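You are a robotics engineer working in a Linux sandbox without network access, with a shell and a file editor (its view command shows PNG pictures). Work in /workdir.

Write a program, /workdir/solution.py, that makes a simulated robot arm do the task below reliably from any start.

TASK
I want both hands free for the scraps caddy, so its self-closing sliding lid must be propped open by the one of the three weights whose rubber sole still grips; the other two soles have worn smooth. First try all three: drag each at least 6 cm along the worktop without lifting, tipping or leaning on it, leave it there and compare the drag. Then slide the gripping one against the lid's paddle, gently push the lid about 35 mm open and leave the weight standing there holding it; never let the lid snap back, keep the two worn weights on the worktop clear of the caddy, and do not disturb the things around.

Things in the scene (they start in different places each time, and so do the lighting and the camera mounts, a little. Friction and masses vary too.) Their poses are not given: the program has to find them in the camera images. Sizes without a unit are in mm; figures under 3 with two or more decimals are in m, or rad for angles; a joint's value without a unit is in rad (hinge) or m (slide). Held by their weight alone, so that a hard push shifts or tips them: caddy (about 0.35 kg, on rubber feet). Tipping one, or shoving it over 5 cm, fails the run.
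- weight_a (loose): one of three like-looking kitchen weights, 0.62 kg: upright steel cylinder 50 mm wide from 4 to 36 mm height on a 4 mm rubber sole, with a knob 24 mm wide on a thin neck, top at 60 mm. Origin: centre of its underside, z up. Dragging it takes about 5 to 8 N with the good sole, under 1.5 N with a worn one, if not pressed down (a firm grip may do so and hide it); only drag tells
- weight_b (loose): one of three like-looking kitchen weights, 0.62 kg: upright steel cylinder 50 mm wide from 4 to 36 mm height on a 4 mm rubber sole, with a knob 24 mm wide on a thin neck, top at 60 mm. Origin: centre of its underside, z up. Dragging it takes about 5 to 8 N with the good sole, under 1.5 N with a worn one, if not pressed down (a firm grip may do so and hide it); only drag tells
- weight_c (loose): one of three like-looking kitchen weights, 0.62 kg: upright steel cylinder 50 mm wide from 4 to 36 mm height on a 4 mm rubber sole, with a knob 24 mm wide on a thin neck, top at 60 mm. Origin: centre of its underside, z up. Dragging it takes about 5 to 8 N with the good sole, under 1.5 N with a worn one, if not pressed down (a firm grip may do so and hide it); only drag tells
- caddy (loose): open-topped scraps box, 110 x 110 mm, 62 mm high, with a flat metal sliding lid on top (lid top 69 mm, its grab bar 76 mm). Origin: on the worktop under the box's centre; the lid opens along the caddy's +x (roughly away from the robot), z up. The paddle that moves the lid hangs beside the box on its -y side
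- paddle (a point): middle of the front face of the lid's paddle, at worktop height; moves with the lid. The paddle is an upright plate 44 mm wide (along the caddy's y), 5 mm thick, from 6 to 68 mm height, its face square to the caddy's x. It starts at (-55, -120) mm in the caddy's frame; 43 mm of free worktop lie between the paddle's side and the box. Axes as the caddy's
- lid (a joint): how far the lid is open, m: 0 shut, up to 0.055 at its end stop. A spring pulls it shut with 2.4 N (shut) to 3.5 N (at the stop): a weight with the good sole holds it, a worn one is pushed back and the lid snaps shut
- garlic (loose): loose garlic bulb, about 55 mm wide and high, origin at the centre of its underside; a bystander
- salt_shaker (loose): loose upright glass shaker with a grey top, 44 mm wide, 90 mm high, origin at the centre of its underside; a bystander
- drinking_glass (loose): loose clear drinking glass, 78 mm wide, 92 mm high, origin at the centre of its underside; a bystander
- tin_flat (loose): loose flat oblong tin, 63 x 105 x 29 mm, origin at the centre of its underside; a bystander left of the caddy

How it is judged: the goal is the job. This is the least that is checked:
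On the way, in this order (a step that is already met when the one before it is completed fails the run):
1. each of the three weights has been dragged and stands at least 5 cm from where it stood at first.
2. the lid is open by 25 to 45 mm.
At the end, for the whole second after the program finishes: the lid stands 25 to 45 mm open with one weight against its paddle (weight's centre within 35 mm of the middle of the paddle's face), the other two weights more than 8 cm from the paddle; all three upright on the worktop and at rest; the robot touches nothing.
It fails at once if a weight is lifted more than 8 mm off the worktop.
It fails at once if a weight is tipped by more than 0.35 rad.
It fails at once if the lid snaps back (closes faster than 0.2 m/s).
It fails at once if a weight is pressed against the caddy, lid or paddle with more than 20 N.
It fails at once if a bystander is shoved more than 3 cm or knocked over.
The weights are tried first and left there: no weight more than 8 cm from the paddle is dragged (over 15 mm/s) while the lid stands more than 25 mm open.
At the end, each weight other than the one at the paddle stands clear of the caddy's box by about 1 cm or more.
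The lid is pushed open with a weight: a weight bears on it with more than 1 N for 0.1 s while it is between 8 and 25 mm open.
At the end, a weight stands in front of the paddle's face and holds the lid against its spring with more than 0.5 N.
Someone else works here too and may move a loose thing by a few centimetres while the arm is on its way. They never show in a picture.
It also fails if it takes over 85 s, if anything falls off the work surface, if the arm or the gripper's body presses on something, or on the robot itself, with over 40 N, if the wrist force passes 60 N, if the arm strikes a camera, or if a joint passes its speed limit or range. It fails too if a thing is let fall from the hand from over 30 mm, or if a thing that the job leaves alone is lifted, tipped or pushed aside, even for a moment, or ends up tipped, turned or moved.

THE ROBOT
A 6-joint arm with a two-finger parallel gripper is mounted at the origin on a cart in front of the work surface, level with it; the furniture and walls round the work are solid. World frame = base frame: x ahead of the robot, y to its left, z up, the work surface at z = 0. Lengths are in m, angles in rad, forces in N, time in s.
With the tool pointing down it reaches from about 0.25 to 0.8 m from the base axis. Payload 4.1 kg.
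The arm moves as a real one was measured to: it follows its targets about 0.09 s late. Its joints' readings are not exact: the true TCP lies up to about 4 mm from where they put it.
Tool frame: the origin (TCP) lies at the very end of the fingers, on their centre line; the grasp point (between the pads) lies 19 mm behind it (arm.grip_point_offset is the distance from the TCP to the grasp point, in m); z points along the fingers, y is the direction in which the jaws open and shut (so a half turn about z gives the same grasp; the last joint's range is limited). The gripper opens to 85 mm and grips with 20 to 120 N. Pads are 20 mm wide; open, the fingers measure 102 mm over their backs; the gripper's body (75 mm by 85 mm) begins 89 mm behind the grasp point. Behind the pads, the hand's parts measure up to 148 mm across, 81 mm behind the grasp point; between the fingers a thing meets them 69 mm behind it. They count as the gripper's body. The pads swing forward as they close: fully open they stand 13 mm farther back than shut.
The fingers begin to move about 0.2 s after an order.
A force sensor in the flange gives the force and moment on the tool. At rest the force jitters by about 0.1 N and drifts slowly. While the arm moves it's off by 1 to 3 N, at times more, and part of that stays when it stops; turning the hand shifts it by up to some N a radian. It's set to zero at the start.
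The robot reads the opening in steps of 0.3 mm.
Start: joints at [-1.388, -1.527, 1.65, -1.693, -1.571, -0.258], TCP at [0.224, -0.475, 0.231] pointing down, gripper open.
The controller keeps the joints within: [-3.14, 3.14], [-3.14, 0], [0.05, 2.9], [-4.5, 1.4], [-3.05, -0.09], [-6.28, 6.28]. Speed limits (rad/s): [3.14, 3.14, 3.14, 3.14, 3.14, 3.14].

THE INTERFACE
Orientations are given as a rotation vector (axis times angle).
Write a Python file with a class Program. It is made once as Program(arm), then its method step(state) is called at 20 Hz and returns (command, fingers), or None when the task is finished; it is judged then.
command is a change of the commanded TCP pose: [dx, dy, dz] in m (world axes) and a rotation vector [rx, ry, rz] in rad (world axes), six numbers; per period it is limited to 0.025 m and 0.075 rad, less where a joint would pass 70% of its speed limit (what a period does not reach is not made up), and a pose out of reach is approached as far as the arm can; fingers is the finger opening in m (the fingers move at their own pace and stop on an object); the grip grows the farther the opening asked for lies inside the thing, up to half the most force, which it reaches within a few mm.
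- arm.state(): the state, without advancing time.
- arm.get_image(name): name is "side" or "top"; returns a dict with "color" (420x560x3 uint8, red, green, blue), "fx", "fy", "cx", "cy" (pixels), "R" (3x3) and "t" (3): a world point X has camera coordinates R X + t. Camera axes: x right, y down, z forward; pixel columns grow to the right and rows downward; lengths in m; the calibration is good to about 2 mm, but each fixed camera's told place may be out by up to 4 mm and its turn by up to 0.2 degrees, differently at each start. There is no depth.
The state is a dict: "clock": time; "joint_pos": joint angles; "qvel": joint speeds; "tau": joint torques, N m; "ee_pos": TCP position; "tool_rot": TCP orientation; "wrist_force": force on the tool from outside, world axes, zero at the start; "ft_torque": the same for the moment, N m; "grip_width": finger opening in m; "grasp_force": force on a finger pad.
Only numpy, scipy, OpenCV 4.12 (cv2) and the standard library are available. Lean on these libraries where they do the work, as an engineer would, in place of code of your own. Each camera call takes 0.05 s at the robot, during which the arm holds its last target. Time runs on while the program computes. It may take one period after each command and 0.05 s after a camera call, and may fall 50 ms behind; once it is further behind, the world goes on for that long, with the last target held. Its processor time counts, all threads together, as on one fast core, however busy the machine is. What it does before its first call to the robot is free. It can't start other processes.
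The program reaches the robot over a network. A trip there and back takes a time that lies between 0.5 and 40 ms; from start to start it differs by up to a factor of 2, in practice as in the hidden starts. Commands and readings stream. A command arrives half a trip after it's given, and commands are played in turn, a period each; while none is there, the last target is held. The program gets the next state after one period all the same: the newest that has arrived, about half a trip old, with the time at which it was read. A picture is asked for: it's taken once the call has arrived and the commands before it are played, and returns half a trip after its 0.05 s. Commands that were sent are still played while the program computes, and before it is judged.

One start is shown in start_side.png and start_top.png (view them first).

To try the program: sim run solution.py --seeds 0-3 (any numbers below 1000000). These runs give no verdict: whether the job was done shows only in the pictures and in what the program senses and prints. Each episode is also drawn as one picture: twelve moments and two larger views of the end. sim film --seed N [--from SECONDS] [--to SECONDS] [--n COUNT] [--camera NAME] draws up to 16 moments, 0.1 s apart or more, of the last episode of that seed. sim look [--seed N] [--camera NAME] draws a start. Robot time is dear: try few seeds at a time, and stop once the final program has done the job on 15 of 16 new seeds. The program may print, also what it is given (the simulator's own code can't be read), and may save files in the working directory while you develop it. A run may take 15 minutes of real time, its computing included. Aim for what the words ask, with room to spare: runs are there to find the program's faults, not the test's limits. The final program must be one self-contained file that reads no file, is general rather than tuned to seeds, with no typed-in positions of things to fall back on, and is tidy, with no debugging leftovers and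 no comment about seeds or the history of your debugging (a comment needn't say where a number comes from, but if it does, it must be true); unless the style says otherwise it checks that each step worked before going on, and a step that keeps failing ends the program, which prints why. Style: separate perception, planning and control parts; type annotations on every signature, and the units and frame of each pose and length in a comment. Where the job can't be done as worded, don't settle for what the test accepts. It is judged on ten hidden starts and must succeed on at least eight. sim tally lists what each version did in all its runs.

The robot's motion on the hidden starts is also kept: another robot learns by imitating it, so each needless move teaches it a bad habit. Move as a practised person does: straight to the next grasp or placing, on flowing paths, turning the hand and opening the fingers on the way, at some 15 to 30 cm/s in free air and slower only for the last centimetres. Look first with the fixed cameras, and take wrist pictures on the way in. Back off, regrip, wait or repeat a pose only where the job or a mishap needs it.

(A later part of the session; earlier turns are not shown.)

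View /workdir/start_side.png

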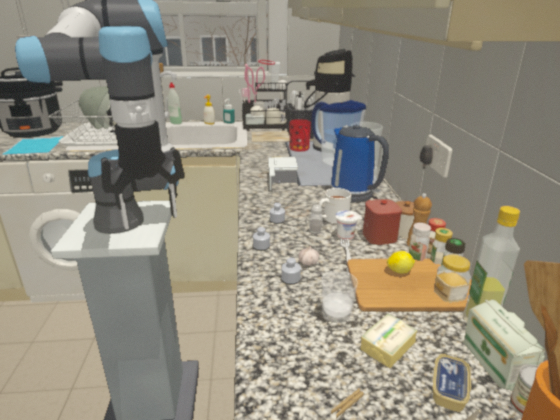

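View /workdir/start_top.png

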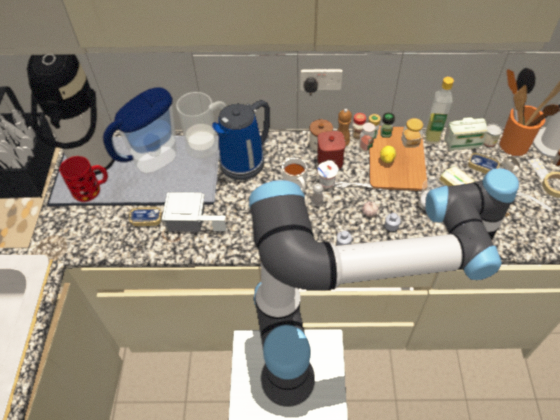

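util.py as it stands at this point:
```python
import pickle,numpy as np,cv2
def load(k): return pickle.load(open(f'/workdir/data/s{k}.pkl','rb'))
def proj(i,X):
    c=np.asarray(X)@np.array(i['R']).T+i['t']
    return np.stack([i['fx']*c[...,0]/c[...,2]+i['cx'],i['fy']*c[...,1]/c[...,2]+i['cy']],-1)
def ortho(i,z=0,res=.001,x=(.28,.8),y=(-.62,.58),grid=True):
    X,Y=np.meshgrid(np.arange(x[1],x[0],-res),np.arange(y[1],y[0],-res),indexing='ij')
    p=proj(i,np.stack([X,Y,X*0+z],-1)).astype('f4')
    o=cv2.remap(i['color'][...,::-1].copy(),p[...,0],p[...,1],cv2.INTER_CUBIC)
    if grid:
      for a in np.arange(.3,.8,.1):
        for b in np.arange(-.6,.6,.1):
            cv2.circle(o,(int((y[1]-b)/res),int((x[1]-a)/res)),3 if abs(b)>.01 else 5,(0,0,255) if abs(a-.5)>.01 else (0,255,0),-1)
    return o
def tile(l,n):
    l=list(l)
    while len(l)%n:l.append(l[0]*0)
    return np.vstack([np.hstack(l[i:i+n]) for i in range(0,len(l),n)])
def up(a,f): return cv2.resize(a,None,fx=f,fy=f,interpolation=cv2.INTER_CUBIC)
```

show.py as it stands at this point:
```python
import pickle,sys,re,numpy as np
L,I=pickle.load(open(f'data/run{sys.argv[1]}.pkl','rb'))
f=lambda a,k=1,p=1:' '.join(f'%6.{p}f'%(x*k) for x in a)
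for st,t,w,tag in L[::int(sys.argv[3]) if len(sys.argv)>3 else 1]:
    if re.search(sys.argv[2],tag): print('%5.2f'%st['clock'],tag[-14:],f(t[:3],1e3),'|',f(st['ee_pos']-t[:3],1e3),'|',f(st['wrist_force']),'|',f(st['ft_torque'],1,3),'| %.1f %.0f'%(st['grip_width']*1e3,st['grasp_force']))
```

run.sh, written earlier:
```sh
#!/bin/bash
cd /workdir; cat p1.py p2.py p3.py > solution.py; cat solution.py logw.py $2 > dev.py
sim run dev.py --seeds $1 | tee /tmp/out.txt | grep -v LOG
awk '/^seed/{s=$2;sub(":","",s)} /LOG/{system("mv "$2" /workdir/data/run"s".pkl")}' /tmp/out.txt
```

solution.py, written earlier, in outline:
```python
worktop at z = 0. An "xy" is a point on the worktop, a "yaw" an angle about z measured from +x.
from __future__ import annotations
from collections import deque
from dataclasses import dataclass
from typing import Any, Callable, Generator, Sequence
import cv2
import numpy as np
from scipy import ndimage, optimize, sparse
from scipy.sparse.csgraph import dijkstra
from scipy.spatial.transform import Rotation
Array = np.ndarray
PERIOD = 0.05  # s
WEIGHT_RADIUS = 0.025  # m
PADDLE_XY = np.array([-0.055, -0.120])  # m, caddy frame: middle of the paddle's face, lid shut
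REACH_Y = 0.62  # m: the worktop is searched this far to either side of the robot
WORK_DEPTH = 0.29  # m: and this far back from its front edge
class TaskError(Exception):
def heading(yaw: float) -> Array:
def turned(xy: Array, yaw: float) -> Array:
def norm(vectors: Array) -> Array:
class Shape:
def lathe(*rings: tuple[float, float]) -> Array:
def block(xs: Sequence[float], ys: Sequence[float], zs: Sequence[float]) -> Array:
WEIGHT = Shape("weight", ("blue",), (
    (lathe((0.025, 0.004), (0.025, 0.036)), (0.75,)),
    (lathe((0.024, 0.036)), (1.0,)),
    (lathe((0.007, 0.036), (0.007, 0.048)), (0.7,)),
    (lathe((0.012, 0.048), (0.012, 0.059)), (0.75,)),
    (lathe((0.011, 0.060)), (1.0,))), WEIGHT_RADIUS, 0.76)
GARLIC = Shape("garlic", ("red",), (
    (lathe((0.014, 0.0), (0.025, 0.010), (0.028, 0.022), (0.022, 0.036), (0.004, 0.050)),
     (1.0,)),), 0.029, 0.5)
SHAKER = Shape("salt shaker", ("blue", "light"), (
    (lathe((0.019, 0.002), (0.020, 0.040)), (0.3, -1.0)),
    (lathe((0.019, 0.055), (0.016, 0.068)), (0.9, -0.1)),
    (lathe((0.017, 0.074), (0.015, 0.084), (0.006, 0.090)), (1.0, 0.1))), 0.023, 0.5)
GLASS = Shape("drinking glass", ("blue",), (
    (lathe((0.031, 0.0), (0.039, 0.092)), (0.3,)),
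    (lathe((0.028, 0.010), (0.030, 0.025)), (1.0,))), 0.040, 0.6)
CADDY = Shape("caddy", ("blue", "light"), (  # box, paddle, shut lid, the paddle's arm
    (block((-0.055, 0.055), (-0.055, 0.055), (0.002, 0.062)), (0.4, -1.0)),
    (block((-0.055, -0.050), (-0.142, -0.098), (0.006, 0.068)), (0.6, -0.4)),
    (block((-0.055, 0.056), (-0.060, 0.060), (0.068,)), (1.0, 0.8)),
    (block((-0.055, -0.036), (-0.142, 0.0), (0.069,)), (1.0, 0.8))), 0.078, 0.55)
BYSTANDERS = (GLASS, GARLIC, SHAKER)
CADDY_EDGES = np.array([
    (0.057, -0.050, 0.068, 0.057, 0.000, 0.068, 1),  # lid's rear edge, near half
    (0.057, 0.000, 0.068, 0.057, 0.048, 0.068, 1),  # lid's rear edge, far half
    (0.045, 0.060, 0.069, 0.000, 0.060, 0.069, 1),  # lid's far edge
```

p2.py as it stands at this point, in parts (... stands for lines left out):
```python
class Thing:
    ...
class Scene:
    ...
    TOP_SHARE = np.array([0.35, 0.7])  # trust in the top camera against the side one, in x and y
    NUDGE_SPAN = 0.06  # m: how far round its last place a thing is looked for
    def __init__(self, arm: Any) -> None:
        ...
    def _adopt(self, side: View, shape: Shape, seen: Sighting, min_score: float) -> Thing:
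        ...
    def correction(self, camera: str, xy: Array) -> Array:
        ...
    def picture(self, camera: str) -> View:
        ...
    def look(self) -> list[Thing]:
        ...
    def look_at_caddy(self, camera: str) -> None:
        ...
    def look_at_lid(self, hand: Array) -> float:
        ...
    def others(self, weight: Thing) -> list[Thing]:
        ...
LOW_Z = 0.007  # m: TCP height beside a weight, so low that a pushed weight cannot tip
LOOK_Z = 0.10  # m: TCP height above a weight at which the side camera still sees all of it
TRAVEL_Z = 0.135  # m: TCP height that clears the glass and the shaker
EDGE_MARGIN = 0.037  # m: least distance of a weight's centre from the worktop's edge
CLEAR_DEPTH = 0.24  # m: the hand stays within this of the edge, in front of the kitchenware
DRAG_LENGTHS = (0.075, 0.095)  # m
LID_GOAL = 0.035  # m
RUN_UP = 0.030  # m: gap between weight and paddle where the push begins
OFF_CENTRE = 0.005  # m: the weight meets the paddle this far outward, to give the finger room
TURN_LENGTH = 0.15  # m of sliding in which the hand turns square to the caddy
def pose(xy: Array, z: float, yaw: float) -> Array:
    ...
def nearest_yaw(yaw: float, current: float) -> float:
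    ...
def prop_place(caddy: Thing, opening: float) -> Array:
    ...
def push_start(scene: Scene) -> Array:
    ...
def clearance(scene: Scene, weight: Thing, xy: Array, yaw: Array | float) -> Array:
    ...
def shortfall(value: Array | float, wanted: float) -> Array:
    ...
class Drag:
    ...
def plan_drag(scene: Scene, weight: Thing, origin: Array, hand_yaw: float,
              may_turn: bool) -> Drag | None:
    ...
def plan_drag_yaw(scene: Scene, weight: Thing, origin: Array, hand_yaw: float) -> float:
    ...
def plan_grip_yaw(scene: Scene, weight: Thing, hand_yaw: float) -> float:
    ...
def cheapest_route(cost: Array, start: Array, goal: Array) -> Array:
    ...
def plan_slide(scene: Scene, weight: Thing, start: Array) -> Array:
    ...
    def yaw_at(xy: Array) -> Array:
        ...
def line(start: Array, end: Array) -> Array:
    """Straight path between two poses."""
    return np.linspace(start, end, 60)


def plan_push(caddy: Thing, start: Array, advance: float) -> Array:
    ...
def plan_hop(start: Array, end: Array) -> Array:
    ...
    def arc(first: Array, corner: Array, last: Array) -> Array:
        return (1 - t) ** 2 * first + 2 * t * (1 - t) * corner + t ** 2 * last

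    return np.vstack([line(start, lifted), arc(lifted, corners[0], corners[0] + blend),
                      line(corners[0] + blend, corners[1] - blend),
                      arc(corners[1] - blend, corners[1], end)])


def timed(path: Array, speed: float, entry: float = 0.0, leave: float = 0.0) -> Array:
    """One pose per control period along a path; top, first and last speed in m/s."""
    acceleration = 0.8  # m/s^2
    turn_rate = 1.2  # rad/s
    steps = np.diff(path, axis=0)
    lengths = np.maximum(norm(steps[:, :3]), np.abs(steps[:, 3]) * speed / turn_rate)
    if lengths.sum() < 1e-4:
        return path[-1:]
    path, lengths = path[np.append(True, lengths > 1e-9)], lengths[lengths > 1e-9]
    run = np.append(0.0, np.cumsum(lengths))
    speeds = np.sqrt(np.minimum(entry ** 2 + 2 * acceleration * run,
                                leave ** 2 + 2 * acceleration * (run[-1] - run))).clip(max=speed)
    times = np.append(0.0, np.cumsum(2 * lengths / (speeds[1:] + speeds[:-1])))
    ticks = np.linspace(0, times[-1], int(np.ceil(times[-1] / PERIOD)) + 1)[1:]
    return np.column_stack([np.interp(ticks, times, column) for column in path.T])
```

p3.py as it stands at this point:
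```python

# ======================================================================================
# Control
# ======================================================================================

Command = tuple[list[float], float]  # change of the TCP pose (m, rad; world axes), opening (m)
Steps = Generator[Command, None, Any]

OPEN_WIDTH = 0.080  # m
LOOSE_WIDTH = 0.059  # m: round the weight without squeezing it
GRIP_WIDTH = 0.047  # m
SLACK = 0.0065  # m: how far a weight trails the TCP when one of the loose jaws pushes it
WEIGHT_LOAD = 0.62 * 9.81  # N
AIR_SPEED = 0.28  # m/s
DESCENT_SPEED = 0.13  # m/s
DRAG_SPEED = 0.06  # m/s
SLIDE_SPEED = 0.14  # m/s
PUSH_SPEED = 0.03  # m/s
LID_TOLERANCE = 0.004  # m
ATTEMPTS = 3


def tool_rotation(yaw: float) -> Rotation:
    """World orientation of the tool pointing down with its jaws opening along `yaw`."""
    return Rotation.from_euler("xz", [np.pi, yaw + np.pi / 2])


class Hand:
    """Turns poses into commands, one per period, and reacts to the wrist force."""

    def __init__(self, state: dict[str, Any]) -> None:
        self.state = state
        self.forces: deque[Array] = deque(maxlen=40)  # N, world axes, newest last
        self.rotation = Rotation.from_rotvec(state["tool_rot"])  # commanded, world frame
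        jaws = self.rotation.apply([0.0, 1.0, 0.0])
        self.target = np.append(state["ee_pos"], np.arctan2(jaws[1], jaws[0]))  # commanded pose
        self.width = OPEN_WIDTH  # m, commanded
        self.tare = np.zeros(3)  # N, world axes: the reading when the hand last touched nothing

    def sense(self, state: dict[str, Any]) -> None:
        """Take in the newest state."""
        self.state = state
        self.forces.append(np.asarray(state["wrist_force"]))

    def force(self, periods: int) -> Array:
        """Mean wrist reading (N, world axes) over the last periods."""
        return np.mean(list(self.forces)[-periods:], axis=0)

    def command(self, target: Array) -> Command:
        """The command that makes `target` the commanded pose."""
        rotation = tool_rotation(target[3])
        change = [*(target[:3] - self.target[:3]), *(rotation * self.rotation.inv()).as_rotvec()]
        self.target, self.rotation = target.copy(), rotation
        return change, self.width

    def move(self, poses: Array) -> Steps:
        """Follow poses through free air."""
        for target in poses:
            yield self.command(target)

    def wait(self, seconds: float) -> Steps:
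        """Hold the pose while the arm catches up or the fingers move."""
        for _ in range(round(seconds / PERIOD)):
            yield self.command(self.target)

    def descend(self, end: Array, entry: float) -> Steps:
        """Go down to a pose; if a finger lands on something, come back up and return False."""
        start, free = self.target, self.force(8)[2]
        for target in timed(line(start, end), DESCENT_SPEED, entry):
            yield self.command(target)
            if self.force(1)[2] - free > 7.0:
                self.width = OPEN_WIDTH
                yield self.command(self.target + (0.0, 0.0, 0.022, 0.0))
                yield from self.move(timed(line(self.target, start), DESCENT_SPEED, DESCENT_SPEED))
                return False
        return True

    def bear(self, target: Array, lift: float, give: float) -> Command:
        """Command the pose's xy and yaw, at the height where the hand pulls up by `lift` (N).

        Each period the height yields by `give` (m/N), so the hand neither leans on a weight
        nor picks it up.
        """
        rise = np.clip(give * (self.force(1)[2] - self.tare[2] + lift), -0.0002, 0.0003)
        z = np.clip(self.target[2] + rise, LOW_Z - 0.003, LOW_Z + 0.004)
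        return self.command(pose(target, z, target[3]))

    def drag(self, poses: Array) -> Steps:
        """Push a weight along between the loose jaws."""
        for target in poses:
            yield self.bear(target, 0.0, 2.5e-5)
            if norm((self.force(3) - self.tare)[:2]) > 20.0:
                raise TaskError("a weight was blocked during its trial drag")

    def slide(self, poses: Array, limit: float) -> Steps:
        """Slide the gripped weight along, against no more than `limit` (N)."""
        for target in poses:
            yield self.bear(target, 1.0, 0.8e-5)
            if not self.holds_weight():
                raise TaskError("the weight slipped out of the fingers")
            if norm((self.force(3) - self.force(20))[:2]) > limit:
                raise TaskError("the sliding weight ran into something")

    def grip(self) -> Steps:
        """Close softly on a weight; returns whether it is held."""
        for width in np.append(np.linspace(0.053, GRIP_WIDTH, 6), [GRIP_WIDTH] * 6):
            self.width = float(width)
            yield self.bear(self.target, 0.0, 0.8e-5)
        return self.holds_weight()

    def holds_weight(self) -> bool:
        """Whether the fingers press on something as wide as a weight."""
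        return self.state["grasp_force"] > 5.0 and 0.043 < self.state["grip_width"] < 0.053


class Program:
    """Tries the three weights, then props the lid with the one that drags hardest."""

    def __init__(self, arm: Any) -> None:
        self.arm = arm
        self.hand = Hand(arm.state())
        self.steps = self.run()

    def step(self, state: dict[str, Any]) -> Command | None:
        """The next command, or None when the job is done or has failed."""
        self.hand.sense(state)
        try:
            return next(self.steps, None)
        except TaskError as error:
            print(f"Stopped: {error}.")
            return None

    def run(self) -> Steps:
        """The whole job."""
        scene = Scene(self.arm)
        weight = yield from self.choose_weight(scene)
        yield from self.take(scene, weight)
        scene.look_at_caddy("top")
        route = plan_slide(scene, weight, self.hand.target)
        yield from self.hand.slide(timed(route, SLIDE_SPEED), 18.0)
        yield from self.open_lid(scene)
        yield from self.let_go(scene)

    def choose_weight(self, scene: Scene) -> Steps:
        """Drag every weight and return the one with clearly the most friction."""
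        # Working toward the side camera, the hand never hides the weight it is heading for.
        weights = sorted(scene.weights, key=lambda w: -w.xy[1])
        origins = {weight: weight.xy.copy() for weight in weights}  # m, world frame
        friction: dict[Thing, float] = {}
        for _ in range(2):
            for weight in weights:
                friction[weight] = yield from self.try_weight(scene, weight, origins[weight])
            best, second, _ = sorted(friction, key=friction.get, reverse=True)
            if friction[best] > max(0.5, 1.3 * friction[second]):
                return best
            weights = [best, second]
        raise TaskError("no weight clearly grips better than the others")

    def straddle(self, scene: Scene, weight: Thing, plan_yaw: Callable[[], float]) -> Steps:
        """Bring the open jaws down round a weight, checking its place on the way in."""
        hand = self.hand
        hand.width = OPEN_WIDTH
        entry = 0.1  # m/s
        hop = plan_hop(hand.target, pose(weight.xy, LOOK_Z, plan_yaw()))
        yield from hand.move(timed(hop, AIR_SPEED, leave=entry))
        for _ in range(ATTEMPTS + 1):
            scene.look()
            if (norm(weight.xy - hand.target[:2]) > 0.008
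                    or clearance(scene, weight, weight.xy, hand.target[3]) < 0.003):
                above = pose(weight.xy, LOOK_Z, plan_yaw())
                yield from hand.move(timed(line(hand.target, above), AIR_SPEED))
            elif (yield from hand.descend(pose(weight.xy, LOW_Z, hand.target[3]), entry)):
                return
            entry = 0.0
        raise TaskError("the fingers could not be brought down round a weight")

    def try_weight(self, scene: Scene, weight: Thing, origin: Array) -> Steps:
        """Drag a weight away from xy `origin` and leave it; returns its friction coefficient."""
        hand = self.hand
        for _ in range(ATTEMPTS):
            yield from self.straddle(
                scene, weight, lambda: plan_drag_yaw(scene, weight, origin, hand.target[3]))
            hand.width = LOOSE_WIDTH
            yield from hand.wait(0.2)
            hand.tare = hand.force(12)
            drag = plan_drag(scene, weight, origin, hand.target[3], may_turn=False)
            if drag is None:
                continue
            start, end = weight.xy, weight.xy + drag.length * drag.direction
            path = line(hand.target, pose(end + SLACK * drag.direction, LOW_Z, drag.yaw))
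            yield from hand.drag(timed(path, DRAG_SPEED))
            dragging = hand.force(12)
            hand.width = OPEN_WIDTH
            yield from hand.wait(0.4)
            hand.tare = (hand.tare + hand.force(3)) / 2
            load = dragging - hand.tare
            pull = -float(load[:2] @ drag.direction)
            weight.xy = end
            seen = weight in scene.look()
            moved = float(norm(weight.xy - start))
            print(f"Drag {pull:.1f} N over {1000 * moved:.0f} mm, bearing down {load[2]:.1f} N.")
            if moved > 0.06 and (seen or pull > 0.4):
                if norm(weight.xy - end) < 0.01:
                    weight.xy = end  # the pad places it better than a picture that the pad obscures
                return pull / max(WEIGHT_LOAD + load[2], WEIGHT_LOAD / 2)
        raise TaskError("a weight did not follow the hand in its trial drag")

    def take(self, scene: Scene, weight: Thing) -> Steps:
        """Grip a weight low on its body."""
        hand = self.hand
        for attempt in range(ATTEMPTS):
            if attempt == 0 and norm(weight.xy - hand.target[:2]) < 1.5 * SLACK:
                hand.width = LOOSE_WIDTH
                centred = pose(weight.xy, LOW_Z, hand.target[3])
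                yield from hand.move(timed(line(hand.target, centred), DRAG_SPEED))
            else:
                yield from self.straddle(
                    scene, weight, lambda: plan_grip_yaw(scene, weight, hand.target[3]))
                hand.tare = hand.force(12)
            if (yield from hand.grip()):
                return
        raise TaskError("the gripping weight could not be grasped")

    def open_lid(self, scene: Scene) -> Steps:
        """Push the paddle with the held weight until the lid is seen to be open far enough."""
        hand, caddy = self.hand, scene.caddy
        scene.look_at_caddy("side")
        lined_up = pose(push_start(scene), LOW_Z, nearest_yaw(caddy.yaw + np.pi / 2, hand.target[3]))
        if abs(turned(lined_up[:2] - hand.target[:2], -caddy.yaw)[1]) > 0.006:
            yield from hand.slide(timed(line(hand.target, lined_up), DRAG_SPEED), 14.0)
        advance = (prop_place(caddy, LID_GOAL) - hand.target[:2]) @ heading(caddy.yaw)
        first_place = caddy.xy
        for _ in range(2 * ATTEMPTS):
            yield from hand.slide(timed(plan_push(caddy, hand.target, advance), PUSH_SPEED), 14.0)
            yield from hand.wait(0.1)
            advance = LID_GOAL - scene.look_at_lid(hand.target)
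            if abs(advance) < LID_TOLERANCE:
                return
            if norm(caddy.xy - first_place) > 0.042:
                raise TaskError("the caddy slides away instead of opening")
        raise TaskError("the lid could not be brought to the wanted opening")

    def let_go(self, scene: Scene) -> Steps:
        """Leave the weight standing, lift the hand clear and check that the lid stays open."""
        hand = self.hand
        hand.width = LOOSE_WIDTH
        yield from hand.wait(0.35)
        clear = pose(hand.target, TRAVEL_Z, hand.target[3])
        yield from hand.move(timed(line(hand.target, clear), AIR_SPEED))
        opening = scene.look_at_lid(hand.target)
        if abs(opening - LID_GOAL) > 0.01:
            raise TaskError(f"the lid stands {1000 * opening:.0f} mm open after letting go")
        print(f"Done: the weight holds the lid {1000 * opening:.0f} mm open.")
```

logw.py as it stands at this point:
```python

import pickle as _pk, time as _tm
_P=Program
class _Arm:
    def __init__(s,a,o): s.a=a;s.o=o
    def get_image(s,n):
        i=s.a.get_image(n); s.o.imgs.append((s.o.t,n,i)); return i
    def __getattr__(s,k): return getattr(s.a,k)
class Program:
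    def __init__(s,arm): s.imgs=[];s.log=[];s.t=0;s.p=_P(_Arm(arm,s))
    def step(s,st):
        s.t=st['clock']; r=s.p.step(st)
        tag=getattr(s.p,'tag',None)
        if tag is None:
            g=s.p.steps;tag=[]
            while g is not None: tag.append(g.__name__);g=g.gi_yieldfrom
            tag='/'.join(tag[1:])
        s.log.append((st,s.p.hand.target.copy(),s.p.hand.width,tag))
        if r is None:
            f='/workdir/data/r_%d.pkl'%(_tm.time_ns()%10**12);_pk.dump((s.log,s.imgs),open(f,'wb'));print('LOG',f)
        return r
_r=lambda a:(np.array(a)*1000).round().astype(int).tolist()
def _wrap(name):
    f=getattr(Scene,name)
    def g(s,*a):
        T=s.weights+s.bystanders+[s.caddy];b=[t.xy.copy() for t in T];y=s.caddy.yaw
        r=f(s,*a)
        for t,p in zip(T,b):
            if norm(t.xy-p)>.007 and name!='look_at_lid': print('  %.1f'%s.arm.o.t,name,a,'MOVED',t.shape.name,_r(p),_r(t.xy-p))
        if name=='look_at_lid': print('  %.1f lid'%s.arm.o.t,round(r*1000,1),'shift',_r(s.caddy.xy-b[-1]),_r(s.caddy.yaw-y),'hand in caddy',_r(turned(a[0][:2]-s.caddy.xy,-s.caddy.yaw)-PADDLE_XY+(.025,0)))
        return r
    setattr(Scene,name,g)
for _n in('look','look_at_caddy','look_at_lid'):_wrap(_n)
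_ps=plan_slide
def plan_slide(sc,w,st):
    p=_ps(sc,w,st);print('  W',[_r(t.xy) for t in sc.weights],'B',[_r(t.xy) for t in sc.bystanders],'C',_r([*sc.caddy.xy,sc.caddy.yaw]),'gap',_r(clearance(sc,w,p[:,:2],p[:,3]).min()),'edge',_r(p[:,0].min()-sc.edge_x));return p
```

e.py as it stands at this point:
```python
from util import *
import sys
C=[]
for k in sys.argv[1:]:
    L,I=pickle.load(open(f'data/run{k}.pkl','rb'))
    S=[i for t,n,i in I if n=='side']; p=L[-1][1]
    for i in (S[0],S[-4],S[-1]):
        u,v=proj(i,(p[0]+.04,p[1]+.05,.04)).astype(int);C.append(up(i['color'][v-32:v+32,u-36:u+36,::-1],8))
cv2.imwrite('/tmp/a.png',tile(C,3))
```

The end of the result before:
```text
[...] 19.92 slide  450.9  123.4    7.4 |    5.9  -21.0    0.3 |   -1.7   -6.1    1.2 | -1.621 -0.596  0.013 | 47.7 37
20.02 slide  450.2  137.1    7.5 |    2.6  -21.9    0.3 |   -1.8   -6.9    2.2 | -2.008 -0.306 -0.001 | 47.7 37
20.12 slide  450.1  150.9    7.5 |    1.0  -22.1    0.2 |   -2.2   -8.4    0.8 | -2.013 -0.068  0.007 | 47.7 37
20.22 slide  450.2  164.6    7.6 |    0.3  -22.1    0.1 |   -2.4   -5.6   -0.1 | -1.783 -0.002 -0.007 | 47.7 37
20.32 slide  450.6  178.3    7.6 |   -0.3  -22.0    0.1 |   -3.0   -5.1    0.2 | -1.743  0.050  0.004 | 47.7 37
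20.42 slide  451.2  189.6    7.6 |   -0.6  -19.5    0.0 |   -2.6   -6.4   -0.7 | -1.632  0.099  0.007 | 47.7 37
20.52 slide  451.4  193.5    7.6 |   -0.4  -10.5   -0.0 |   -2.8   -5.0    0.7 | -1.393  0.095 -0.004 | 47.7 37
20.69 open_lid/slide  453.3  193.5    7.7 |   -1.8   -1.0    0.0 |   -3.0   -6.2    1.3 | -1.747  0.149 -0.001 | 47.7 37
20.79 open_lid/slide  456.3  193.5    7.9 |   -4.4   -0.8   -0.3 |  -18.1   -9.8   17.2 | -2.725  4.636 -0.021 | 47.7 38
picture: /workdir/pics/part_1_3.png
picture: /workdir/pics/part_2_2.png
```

```bash
cd /workdir; python3 - <<'E'
s=open('p2.py').read()
s=s.replace('''def timed(path: Array, speed: float, entry: float = 0.0, leave: float = 0.0) -> Array:
    """One pose per control period along a path; top, first and last speed in m/s."""
    acceleration = 0.8  # m/s^2
''','''def timed(path: Array, speed: float, entry: float = 0.0, leave: float = 0.0,
          acceleration: float = 0.8) -> Array:
    """One pose per period along a path; top, first and last speed in m/s, acceleration in m/s^2."""
    braking = 0.8  # m/s^2
''').replace("leave ** 2 + 2 * acceleration *","leave ** 2 + 2 * braking *").replace("np.linspace(start, end, 60)","np.linspace(start, end, 200)")
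open('p2.py','w').write(s)
s=open('p3.py').read()
s=s.replace('''        """Go down to a pose; if a finger lands on something, come back up and return False."""
        start, free = self.target, self.force(8)[2]
        for target in timed(line(start, end), DESCENT_SPEED, entry):
''','''        """Go down and close loosely round a weight; on landing on anything, rise and say False."""
        start, free = self.target, self.force(8)[2]
        for target in [*timed(line(start, end), DESCENT_SPEED, entry), end, end]:
            if target[2] < 0.02:
                self.width = LOOSE_WIDTH
''').replace('''                return False
        return True
''','''                return False
        self.tare = self.force(12)
        return True
''').replace('''            hand.width = LOOSE_WIDTH
            yield from hand.wait(0.2)
            hand.tare = hand.force(12)
''','').replace("                hand.tare = hand.force(12)\n","")
s=s.replace('''        for target in poses:
            yield self.bear(target, 1.0, 0.8e-5)''','''        yield self.command(self.target + (0.0, 0.0, 0.00015, 0.0))  # unseats the rubber sole
        for target in poses:
            yield self.bear(target, WEIGHT_LOAD / 2, 0.8e-5)''')
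s=s.replace('''np.append(np.linspace(0.053, GRIP_WIDTH, 6), [GRIP_WIDTH] * 6):
            self.width = float(width)
            yield self.bear(self.target, 0.0, 0.8e-5)''','''np.append(np.linspace(0.054, GRIP_WIDTH, 7), [GRIP_WIDTH] * 7):
            self.width = float(width)
            yield self.bear(self.target, WEIGHT_LOAD / 2, 1.2e-5)''')
s=s.replace("timed(route, SLIDE_SPEED), 18.0","timed(route, SLIDE_SPEED, acceleration=0.2), 18.0")
s=s.replace('''            yield from hand.slide(timed(line(hand.target, lined_up), DRAG_SPEED), 14.0)''','''            yield from hand.push(line(hand.target, lined_up))''')
s=s.replace("hand.slide(timed(plan_push(caddy, hand.target, advance), PUSH_SPEED), 14.0)","hand.push(plan_push(caddy, hand.target, advance))")
s=s.replace('''    def grip(self)''','''    def push(self, path: Array) -> Steps:
        """Slide the gripped weight slowly; it eases in because a jerk makes the sole bind."""
        yield from self.slide(timed(path, PUSH_SPEED, acceleration=0.05), 14.0)

    def grip(self)''')
open('p3.py','w').write(s)
s=open('logw.py').read().replace("        if r is None:\n","        if r is None:\n            s.p.arm.get_image('top')\n");open('logw.py','w').write(s)
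E
cat > summ.py <<'E'
from util import *
import sys,itertools
C=[]
for k in sys.argv[1:]:
    L,I=pickle.load(open(f'data/run{k}.pkl','rb'));o=[]
    z=np.median([l[0]['wrist_force'][2] for l in L if 'straddle' in l[3]][-60:])
    for tag,g in itertools.groupby(L,key=lambda l:l[3]):
        g=list(g);F=np.array([l[0]['wrist_force'][2] for l in g])-z;Z=np.array([l[1][2] for l in g])*1e3
        if tag.split('/')[-1] in('drag','grip','slide'): o.append('%s %.0f/%.1f/%.0f z%.1f'%('push' if 'push' in tag else tag.split('/')[-1],F.min(),F.mean(),F.max(),Z[-1]))
    print(k,' | '.join(o))
    p=L[-1][1]
    for i in([i for t,n,i in I if n=='top'][0],I[-1][2],I[-2][2]):
        u,w=proj(i,(p[0]+.03,p[1]+.08,.04)).astype(int);C.append(up(i['color'][w-30:w+30,u-38:u+38,::-1],4 if len(sys.argv)>5 else 6))
cv2.imwrite('/tmp/a.png',tile(C,6 if len(sys.argv)>5 else 3))
E
./run.sh 2-3; python3 summ.py 2 3; python3 show.py 3 'grip|open_lid' 2
```

View /tmp/a.png

```text
seed 2: ran (26.75 s, 0.38 s of it while the program computed)
  peaks (forces smoothed over 0.04 s; joint_speed as a share of its limit): {'wrist_N': 14.39, 'joint_speed': 0.45}; upsets: ['weight_a was moved 19 mm at 6.9 s']
  printed:
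    Drag 4.2 N over 75 mm, bearing down -0.5 N.
      9.7 look () MOVED weight [494, -366] [16, -10]
    Drag 1.9 N over 75 mm, bearing down -0.6 N.
    Drag 2.3 N over 97 mm, bearing down 0.4 N.
      W [[543, -258], [527, -88], [442, -306]] B [[524, -508], [627, -265], [605, -138]] C [548, 264, 45] gap 28 edge 58
      22.5 lid 2.8 shift [8, 11] 179 hand in caddy [3, -4]
      24.1 lid 34.0 shift [1, 1] 4 hand in caddy [34, -6]
      25.3 lid 28.3 shift [2, -2] 32 hand in caddy [29, -2]
    Done: the weight holds the lid 28 mm open.
seed 3: ran (26.23 s, 0.37 s of it while the program computed)
  peaks (forces smoothed over 0.04 s; joint_speed as a share of its limit): {'wrist_N': 17.76, 'joint_speed': 0.23}; upsets: ['weight_a was moved 25 mm at 1.3 s']
  printed:
      2.8 look () MOVED weight [450, -195] [-12, 22]
    Drag 5.0 N over 72 mm, bearing down -0.2 N.
    Drag 1.9 N over 91 mm, bearing down -0.2 N.
    Drag 2.6 N over 73 mm, bearing down -0.0 N.
      W [[529, 30], [503, -105], [491, -309]] B [[573, -498], [611, -274], [630, -118]] C [561, 319, 1] gap 39 edge 64
      23.5 lid 31.4 shift [-1, 7] 3 hand in caddy [35, -12]
      24.8 lid 30.3 shift [0, -1] 3 hand in caddy [35, -11]
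    Done: the weight holds the lid 30 mm open.
seed 2 drawn, picture: /workdir/pics/film_15_2.png
seed 3 drawn, picture: /workdir/pics/film_15_3.png
2 run
2 drag -1/0.2/4 z7.1 | drag -2/-0.4/1 z6.9 | drag -1/-0.2/1 z7.1 | grip -1/3.0/11 z8.1 | slide -4/-1.2/1 z9.0 | push -5/-3.1/4 z9.2 | push -7/-3.9/-1 z9.2
3 drag -1/0.5/6 z7.2 | drag -1/0.1/1 z6.8 | drag -2/0.1/2 z6.9 | grip -0/2.8/12 z7.9 | slide -4/-2.4/-0 z8.2 | push -6/-2.2/11 z8.6
18.14 take/grip  528.9   29.6    7.1 |   -0.2    0.0   -0.1 |   -1.6   -0.7   -0.6 |  0.009  0.020 -0.020 | 63.0 0
18.24 take/grip  528.9   29.6    7.1 |   -0.0    0.0   -0.2 |   -1.5   -0.5   -0.0 | -0.003  0.013 -0.010 | 59.2 0
18.34 take/grip  528.9   29.6    7.2 |   -0.0    0.0   -0.1 |   -1.3   -0.5   -0.1 | -0.015  0.001  0.005 | 56.7 0
18.44 take/grip  528.9   29.6    7.3 |   -0.0    0.0   -0.1 |   -1.6   -0.5   -0.1 | -0.005  0.038 -0.014 | 51.9 0
18.54 take/grip  528.9   29.6    7.5 |    0.0   -0.0   -0.2 |   -3.3   -1.1    4.2 | -0.083  0.612 -0.005 | 49.8 5
18.64 take/grip  528.9   29.6    7.8 |    0.1   -0.1   -0.1 |   -7.9    0.1   11.1 |  0.075  1.888 -0.014 | 47.7 35
18.74 take/grip  528.9   29.6    7.9 |    0.0   -0.0   -0.1 |   -3.1   -0.3    1.8 | -0.069  0.466  0.002 | 47.7 36
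20.89 lid/push/slide  451.5  193.5    8.3 |   -0.3   -0.7   -0.3 |   -1.8   -3.8   -1.5 | -1.070  0.086  0.003 | 47.7 36
20.99 lid/push/slide  452.0  193.5    8.3 |   -0.7   -0.2   -0.3 |   -1.7   -1.8   -4.5 | -0.538 -0.014  0.000 | 47.7 36
21.09 lid/push/slide  452.9  193.5    8.4 |   -1.6   -0.2   -0.3 |   -5.8   -2.8   -0.4 | -0.707  1.162 -0.014 | 47.7 36
21.19 lid/push/slide  454.4  193.5    8.5 |   -2.8   -0.3   -0.5 |  -14.8   -3.6    9.7 | -1.151  3.875 -0.020 | 47.7 37
21.29 lid/push/slide  456.4  193.5    8.5 |   -3.4   -0.1   -0.4 |   -2.2   -0.3   -6.1 |  0.014 -0.026 -0.021 | 47.7 36
21.39 lid/push/slide  458.9  193.5    8.5 |   -4.0   -0.1   -0.3 |   -2.3   -0.3   -6.5 | -0.004  0.037 -0.007 | 47.7 36
21.49 lid/push/slide  461.8  193.5    8.4 |   -4.7   -0.1   -0.4 |   -2.1    0.5   -6.5 | -0.004  0.054 -0.012 | 47.7 36
21.59 lid/push/slide  464.8  193.5    8.4 |   -5.1   -0.0   -0.4 |   -5.7   -0.2   -3.4 | -0.017  0.777 -0.024 | 47.7 36
21.69 lid/push/slide  467.7  193.5    8.4 |   -5.2   -0.0   -0.4 |   -4.5    0.4   -3.5 | -0.008  0.683 -0.028 | 47.7 36
21.79 lid/push/slide  470.7  193.5    8.4 |   -5.2   -0.0   -0.4 |   -4.1    0.3   -3.7 | -0.015  0.603 -0.005 | 47.7 36
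21.89 lid/push/slide  473.7  193.5    8.4 |   -5.2   -0.0   -0.4 |   -3.8    0.1   -4.7 | -0.019  0.549 -0.001 | 47.7 36
21.99 lid/push/slide  476.7  193.5    8.4 |   -5.2   -0.0   -0.4 |   -4.3    0.5   -5.6 | -0.004  0.557 -0.014 | 47.7 36
22.09 lid/push/slide  479.7  193.6    8.4 |   -5.2   -0.0   -0.4 |   -4.7   -0.0   -4.8 | -0.006  0.687 -0.015 | 47.7 36
22.19 lid/push/slide  482.7  193.6    8.4 |   -5.2   -0.0   -0.4 |   -5.0   -0.0   -3.3 | -0.015  0.800 -0.024 | 47.7 36
22.29 lid/push/slide  485.6  193.6    8.4 |   -5.2   -0.0   -0.4 |   -4.6    0.5   -3.2 | -0.013  0.720 -0.006 | 47.7 36
22.39 lid/push/slide  488.6  193.6    8.4 |   -5.4   -0.0   -0.5 |  -13.6   -0.5    4.8 | -0.305  3.098 -0.033 | 47.7 37
22.49 lid/push/slide  491.6  193.6    8.5 |   -5.6   -0.0   -0.6 |  -12.2   -0.9    2.5 | -0.264  2.707 -0.045 | 47.7 37
22.59 lid/push/slide  494.6  193.6    8.6 |   -5.6   -0.0   -0.6 |   -8.5   -0.9   -2.2 | -0.178  1.791 -0.017 | 47.7 37
22.69 lid/push/slide  497.6  193.6    8.6 |   -5.6   -0.0   -0.6 |   -7.7   -0.6   -2.8 | -0.155  1.535 -0.020 | 47.7 36
22.79 lid/push/slide  500.6  193.6    8.6 |   -5.6   -0.0   -0.6 |   -7.1    0.3   -4.0 | -0.143  1.526 -0.014 | 47.7 36
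22.89 lid/push/slide  503.5  193.6    8.6 |   -5.6   -0.1   -0.6 |   -7.7   -0.4   -3.7 | -0.177  1.505 -0.018 | 47.7 36
22.99 lid/push/slide  506.5  193.6    8.6 |   -5.6   -0.1   -0.6 |   -7.1   -1.1   -3.8 | -0.212  1.576 -0.020 | 47.7 36
23.09 lid/push/slide  509.5  193.6    8.6 |   -5.6   -0.1   -0.6 |   -7.5   -0.5   -4.3 | -0.222  1.552 -0.034 | 47.7 36
23.19 lid/push/slide  512.5  193.6    8.6 |   -5.6   -0.1   -0.6 |   -7.5   -0.1   -3.9 | -0.219  1.586 -0.031 | 47.7 36
23.29 lid/push/slide  515.5  193.6    8.6 |   -5.6   -0.1   -0.6 |   -7.4   -0.7   -3.9 | -0.276  1.632 -0.029 | 47.7 36
23.39 open_lid/wait  516.4  193.6    8.6 |   -3.5   -0.1   -0.6 |   -7.6   -1.4   -3.8 | -0.295  1.647 -0.022 | 47.7 36
```

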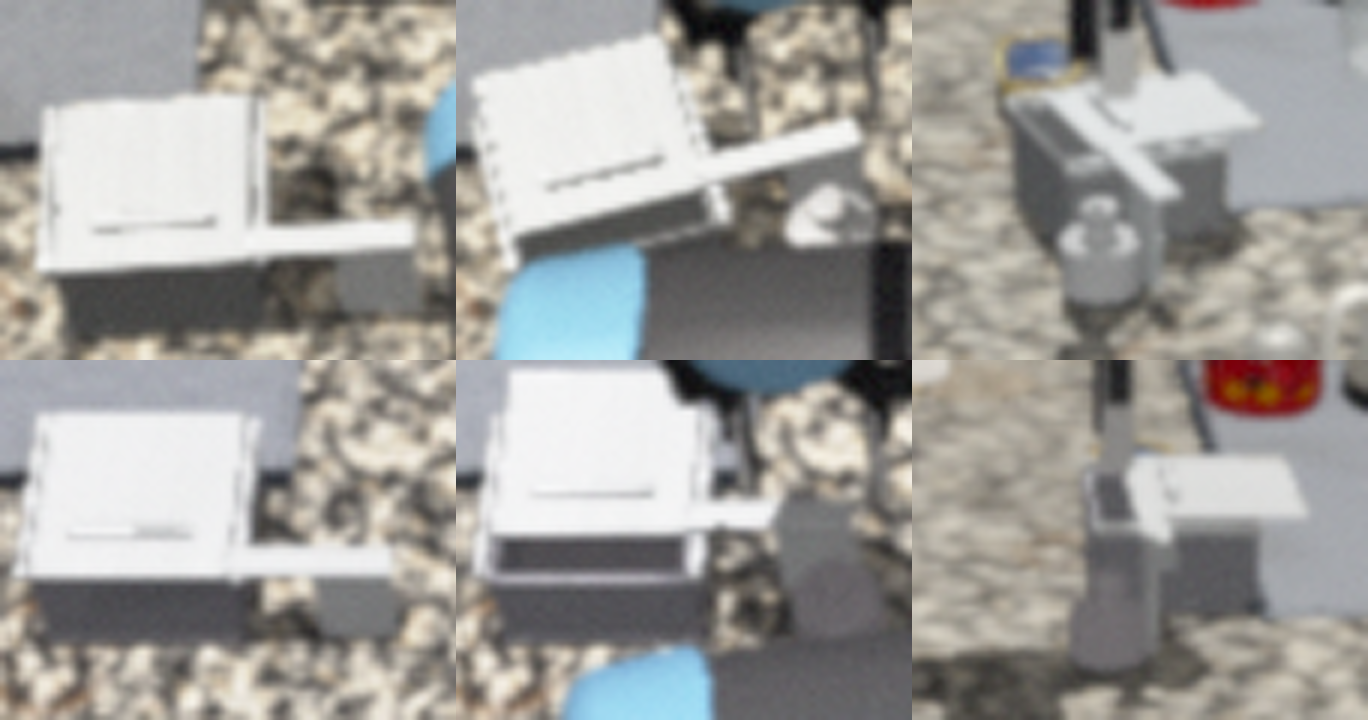

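```bash
cd /workdir; cat > truth.py <<'E'
from util import *
from solution import *
import sys
C=[]
for k in sys.argv[1:]:
    L,I=pickle.load(open(f'data/run{k}.pkl','rb'))
    class A:
        def get_image(s,n): return [i for t,m,i in I if m==n][0]
    sc=Scene(A());c=sc.caddy
    top=View(I[-1][2],sc.worktop_rgb['top'])
    LID=Shape('l',('light',),((block((-.055,.056),(-.056,.056),(.069,)),(1.,)),(block((-.055,-.036),(-.1,0),(.069,)),(1.,))),.07,0)
    s=top.track_turned(LID,c.xy+(.035,.01),c.yaw+.1,.03)
    def prof(v,xy,yaw,xs,ys,z):
        P=np.array([[(*(xy+turned((x,y),yaw)),z) for y in ys] for x in xs]);p=v.project(P)
        return ndimage.map_coordinates(v.channels['light'],(p[...,1],p[...,0]),order=3)
    xs=np.arange(-.11,-.04,.0005);ys=np.arange(.015,.042,.002)
    a=prof(top,s.xy,s.yaw,xs,ys,.069).mean(1);e=xs[np.argmax(np.gradient(a))]
    b=prof(top,s.xy,s.yaw,xs,ys,.062).mean(1);d=-np.gradient(np.gradient(ndimage.gaussian_filter1d(b,2)));d[xs>e-.012]=-9;r=xs[np.argmax(d)]
    S=[i for t,m,i in I if m=='side'];E=[]
    for i in S[-2:]:
        xs=np.arange(.035,.08,.0002);a=prof(View(i,sc.worktop_rgb['side']),s.xy-sc.gaps[-1,1:],s.yaw,xs,np.arange(-.03,.03,.003),.068).mean(1);E.append(xs[np.argmin(np.gradient(a))])
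    print(k,'top gap %.1f'%((e-r+.002)*1e3),'yaw %.3f->%.3f'%(c.yaw,s.yaw),'release move %.1f'%((E[1]-E[0])*1e3))
    C.append(np.clip((prof(top,s.xy,s.yaw,np.arange(.07,-.13,-.001),np.arange(.08,-.17,-.001),.066)+1)*160,0,255).astype('u1'))
cv2.imwrite('/tmp/b.png',up(tile(C,4),1.6))
E
python3 truth.py 0 1 2 3
```

View /tmp/b.png

```text
0 top gap 22.0 yaw 0.182->0.304 release move -1.4
1 top gap 25.5 yaw 0.173->0.221 release move -3.2
2 top gap 21.5 yaw 0.045->0.276 release move -2.4
3 top gap 25.5 yaw 0.001->0.065 release move -1.4
```

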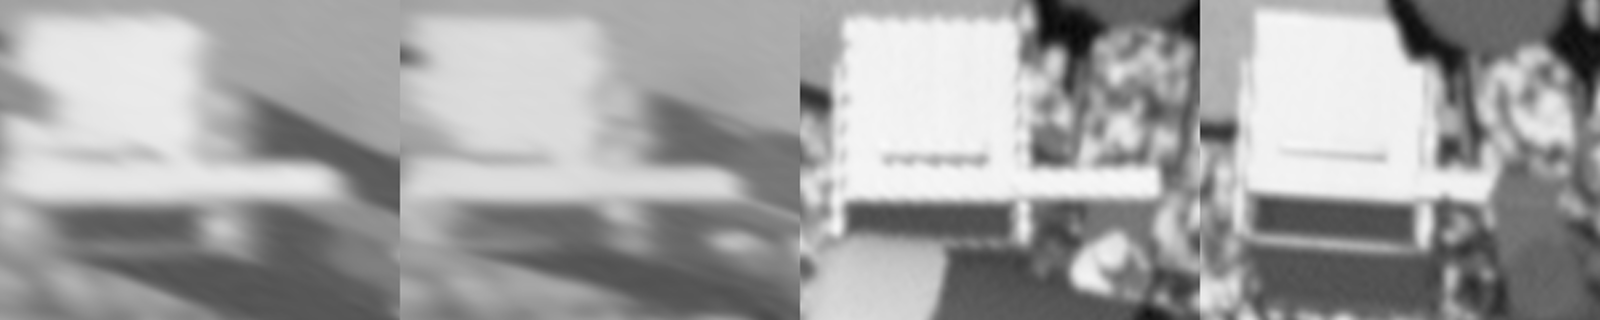

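```bash
cd /workdir; python3 show.py 2 'open_lid|let_go/wait' 2 | tail -34| cut -c1-120; cat > geo.py <<'E'
from util import *
from solution import *
from scipy.optimize import least_squares
np.set_printoptions(precision=1,suppress=True,linewidth=150)
def edge(v,xy,yaw,a,b,d,sign,rng=.008):
    t=np.arange(-rng,rng,.0002);P=np.linspace(a,b,14)[None]+t[:,None,None]*np.array(d)
    P[...,:2]=turned(P[...,:2],yaw)+xy;p=v.project(P)
    pr=ndimage.map_coordinates(v.channels['light'],(p[...,1],p[...,0]),order=3).mean(1)
    return t[np.argmax(sign*ndimage.gaussian_filter1d(pr,5,order=1,mode='nearest'))]
X,Y,Z=np.eye(3)
def measure(side,top,xy,yaw,gap,o):
    for _ in range(3):
        f1=edge(top,xy,yaw,(-.055,.0,.069),(-.055,.04,.069),X,1);f2=edge(top,xy,yaw,(-.055,-.04,.069),(-.055,.0,.069),X,1)
        r=edge(top,xy,yaw,(.055,-.01,.069),(.055,.045,.069),X,-1)
        xy=xy+heading(yaw)*((f1+f2)/2+r)/2
    T=[r,edge(top,xy,yaw,(-.055,-.135,.069),(-.055,-.1,.069),X,1),edge(top,xy,yaw,(-.036,-.135,.069),(-.036,-.07,.069),X,-1),edge(top,xy,yaw,(-.05,-.142,.069),(-.04,-.142,.069),Y,1),edge(top,xy,yaw,(-.055-o,-.045,.002),(-.055-o,.045,.002),X,-1)]
    xy=xy-gap
    for _ in range(3):
        xy=xy+heading(yaw+np.pi/2)*edge(side,xy,yaw,(-.05,-.142,.069),(-.04,-.142,.069),Y,1,.02)
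        xy=xy+heading(yaw)*edge(side,xy,yaw,(-.036,-.135,.069),(-.036,-.1,.069),X,-1)
    S=[edge(side,xy,yaw,(.055,-.045,.069),(.055,.045,.069),X,-1),edge(side,xy,yaw,(0,.055,.069),(.04,.055,.069),Y,-1,.02),edge(side,xy,yaw,(.055-o,-.055,.054),(.055-o,-.055,.038),X,1,.012),edge(side,xy,yaw,(-.055-o,.055,.054),(-.055-o,.055,.01),X,-1,.012),edge(side,xy,yaw,(.02-o,-.055,.062),(.045-o,-.055,.062),Z,1)]
    print('yaw %.2f top[halflen,armfront,armrear,tip,boxbottom]'%yaw,np.array(T)*1e3,'side[rear,far,boxrear,boxfront,walltop]',np.array(S)*1e3)
class A:
    def __init__(s,d):s.d=d
    def get_image(s,n):return s.d[n]
for k in range(8):
    d=load(k);sc=Scene(A(d));c=sc.caddy
    measure(sc.picture('side'),sc.picture('top'),c.xy-sc.correction('top',c.xy),c.yaw,sc.gaps[-1,1:],0)
for k,yaw in((2,.276),(3,.0)):
    L,I=pickle.load(open(f'data/run{k}.pkl','rb'));sc=Scene(A(load(k)));c=sc.caddy
    top=View(I[-1][2],sc.worktop_rgb['top']);side=View(I[-2][2],sc.worktop_rgb['side'])
    LID=Shape('l',('light',),((block((-.055,.056),(-.056,.056),(.069,)),(1.,)),(block((-.055,-.036),(-.1,0),(.069,)),(1.,))),.07,0)
    s=top.track(LID,c.xy+(.035,.01),yaw,.03);measure(side,top,s.xy,yaw,sc.gaps[-1,1:],.028)
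E
python3 geo.py
```

```text
20.98 lid/push/slide  469.5  135.3    9.2 |   -4.9   -0.2   -0.4 |   -2.0    2.4   -3.8 | -0.054  0.527 -0.032 | 47.7 36
21.08 lid/push/slide  472.5  135.4    9.2 |   -4.9   -0.2   -0.4 |   -1.8    3.0   -3.9 | -0.063  0.500 -0.045 | 47.7 36
21.18 lid/push/slide  475.4  135.6    9.2 |   -4.9   -0.2   -0.4 |   -3.2    2.3   -3.5 | -0.059  0.525 -0.053 | 47.7 36
21.28 lid/push/slide  478.4  135.7    9.2 |   -4.9   -0.2   -0.4 |   -2.6    3.0   -3.9 | -0.084  0.509 -0.054 | 47.7 36
21.38 lid/push/slide  481.4  135.8    9.2 |   -5.0   -0.2   -0.4 |   -6.8    1.7    0.5 | -0.312  1.903 -0.079 | 47.7 36
21.48 lid/push/slide  484.4  136.0    9.3 |   -5.1   -0.2   -0.5 |   -5.1    1.3   -1.4 | -0.318  1.286 -0.070 | 47.7 36
21.58 lid/push/slide  487.4  136.1    9.3 |   -5.1   -0.3   -0.5 |   -4.3    1.2   -3.6 | -0.285  0.955 -0.047 | 47.7 36
21.68 lid/push/slide  490.3  136.2    9.3 |   -5.1   -0.3   -0.5 |   -4.3    1.4   -2.7 | -0.314  0.896 -0.056 | 47.7 36
21.78 lid/push/slide  493.3  136.4    9.3 |   -5.1   -0.3   -0.5 |   -3.5    0.9   -3.9 | -0.311  0.850 -0.039 | 47.7 36
21.88 lid/push/slide  496.3  136.5    9.2 |   -5.0   -0.3   -0.5 |   -3.0   -0.3   -3.7 | -0.309  0.801 -0.060 | 47.7 36
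21.98 lid/push/slide  499.3  136.6    9.2 |   -5.1   -0.3   -0.5 |   -3.3    0.5   -3.9 | -0.321  0.879 -0.054 | 47.7 36
22.08 lid/push/slide  502.3  136.8    9.2 |   -5.0   -0.3   -0.5 |   -2.9    0.9   -3.8 | -0.314  0.858 -0.055 | 47.7 36
22.18 lid/push/slide  505.2  136.9    9.2 |   -5.0   -0.3   -0.5 |   -3.9    2.2   -3.1 | -0.347  0.865 -0.054 | 47.7 36
22.28 lid/push/slide  508.2  137.0    9.2 |   -5.0   -0.3   -0.5 |   -3.3    1.3   -3.4 | -0.351  0.783 -0.047 | 47.7 36
22.38 open_lid/wait  509.1  137.1    9.2 |   -3.0   -0.2   -0.5 |   -2.2    0.7   -3.6 | -0.350  0.756 -0.022 | 47.7 36
22.48 lid/push/slide  509.1  137.1    9.4 |   -0.9   -0.1   -0.6 |   -3.2    0.5   -4.5 | -0.310  0.669 -0.042 | 47.7 36
22.65 lid/push/slide  509.4  137.1    9.3 |   -0.9   -0.2   -0.6 |   -2.7    0.5   -6.2 | -0.300  0.414 -0.036 | 47.7 36
22.75 lid/push/slide  510.1  137.3    9.3 |   -1.5   -0.3   -0.5 |   -2.2    0.5   -6.4 | -0.257  0.332 -0.021 | 47.7 36
22.85 lid/push/slide  511.3  137.5    9.2 |   -2.2   -0.4   -0.5 |   -2.5    0.9   -6.3 | -0.321  0.393 -0.047 | 47.7 36
22.95 lid/push/slide  513.0  137.9    9.2 |   -2.9   -0.6   -0.5 |   -3.2    0.9   -4.4 | -0.456  0.744 -0.051 | 47.7 36
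23.05 lid/push/slide  515.2  138.3    9.2 |   -3.6   -0.7   -0.5 |   -4.2    0.7   -4.3 | -0.490  0.780 -0.071 | 47.7 36
23.15 lid/push/slide  517.9  138.8    9.2 |   -4.5   -1.0   -0.5 |   -6.1   -0.8   -1.2 | -0.813  1.444 -0.083 | 47.7 36
23.25 lid/push/slide  520.8  139.4    9.2 |   -5.0   -1.1   -0.6 |   -5.1    0.1   -2.8 | -0.794  1.312 -0.078 | 47.7 36
23.35 lid/push/slide  523.8  140.0    9.2 |   -5.1   -1.1   -0.6 |   -4.8    0.4   -3.1 | -0.762  1.224 -0.075 | 47.7 36
23.45 lid/push/slide  526.7  140.5    9.2 |   -5.1   -1.1   -0.6 |   -5.0   -0.6   -2.6 | -0.783  1.237 -0.070 | 47.7 36
23.55 lid/push/slide  529.6  141.1    9.2 |   -5.1   -1.1   -0.6 |   -4.8   -0.2   -3.3 | -0.782  1.223 -0.048 | 47.7 36
23.65 lid/push/slide  532.6  141.7    9.2 |   -5.1   -1.1   -0.6 |   -4.4    0.2   -3.8 | -0.778  1.199 -0.074 | 47.7 36
23.75 lid/push/slide  535.5  142.3    9.2 |   -5.1   -1.1   -0.6 |   -4.6    0.4   -3.1 | -0.797  1.223 -0.076 | 47.7 36
23.85 lid/push/slide  538.4  142.8    9.2 |   -5.1   -1.1   -0.6 |   -4.5   -0.7   -2.7 | -0.841  1.233 -0.058 | 47.7 36
23.95 lid/push/slide  540.8  143.3    9.2 |   -4.6   -1.0   -0.6 |   -5.0   -0.1   -3.6 | -0.806  1.183 -0.060 | 47.7 36
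24.05 open_lid/wait  540.8  143.3    9.2 |   -1.8   -0.5   -0.6 |   -4.4   -0.2   -4.1 | -0.766  1.055 -0.070 | 47.7 36
24.21 let_go/wait  540.8  143.3    9.2 |   -0.8   -0.3   -0.6 |   -5.1   -0.2   -2.8 | -0.891  1.283 -0.075 | 47.7 36
24.31 let_go/wait  540.8  143.3    9.2 |   -0.8   -0.3   -0.6 |   -4.8   -0.3   -3.4 | -0.887  1.214 -0.083 | 47.7 36
24.41 let_go/wait  540.8  143.3    9.2 |   -0.7   -0.2   -0.6 |   -0.8    2.7   -0.3 |  0.047 -0.005 -0.005 | 51.2 0
yaw 0.18 top[halflen,armfront,armrear,tip,boxbottom] [ 2.6 -3.2 -0.6 -0.6 -2.8] side[rear,far,boxrear,boxfront,walltop] [ 2.6 15.4  0.   3.  -4.8]
yaw 0.17 top[halflen,armfront,armrear,tip,boxbottom] [ 1.8 -1.8 -1.   0.2 -6.2] side[rear,far,boxrear,boxfront,walltop] [ 2.6  9.  -1.2  4.2 -6.2]
yaw 0.04 top[halflen,armfront,armrear,tip,boxbottom] [ 2.2 -0.6 -0.2  0.4 -3.4] side[rear,far,boxrear,boxfront,walltop] [ 1.4 16.6  5.6 -2.2 -5.2]
yaw 0.00 top[halflen,armfront,armrear,tip,boxbottom] [ 1.  -0.8  0.8  3.  -1.2] side[rear,far,boxrear,boxfront,walltop] [ 0.8  8.4 -1.6 -2.   6. ]
yaw 0.09 top[halflen,armfront,armrear,tip,boxbottom] [ 2.  -0.2  1.2  3.  -3. ] side[rear,far,boxrear,boxfront,walltop] [ 0.8 13.  -2.4 -0.8 -3.8]
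yaw 0.19 top[halflen,armfront,armrear,tip,boxbottom] [ 2.4 -3.8 -0.8 -5.4  1. ] side[rear,far,boxrear,boxfront,walltop] [ 5.  12.4  4.2  4.2 -5. ]
yaw 0.19 top[halflen,armfront,armrear,tip,boxbottom] [ 2.2 -2.8 -1.8  0.8 -0.4] side[rear,far,boxrear,boxfront,walltop] [ 4.4 11.4 -2.2  4.6 -4. ]
yaw 0.01 top[halflen,armfront,armrear,tip,boxbottom] [ 2.4 -0.4  0.6  1.4 -0.2] side[rear,far,boxrear,boxfront,walltop] [  0.2  16.6  -3.6 -10.8   6.2]
yaw 0.28 top[halflen,armfront,armrear,tip,boxbottom] [ 2.  -0.2  0.4 -1.8 -3.8] side[rear,far,boxrear,boxfront,walltop] [ 0.6  4.4 -0.8  1.8 -5.2]
yaw 0.00 top[halflen,armfront,armrear,tip,boxbottom] [ 1.8  1.8  2.8  3.  -2.2] side[rear,far,boxrear,boxfront,walltop] [-1.  12.2 -4.6  9.6  6.4]
```

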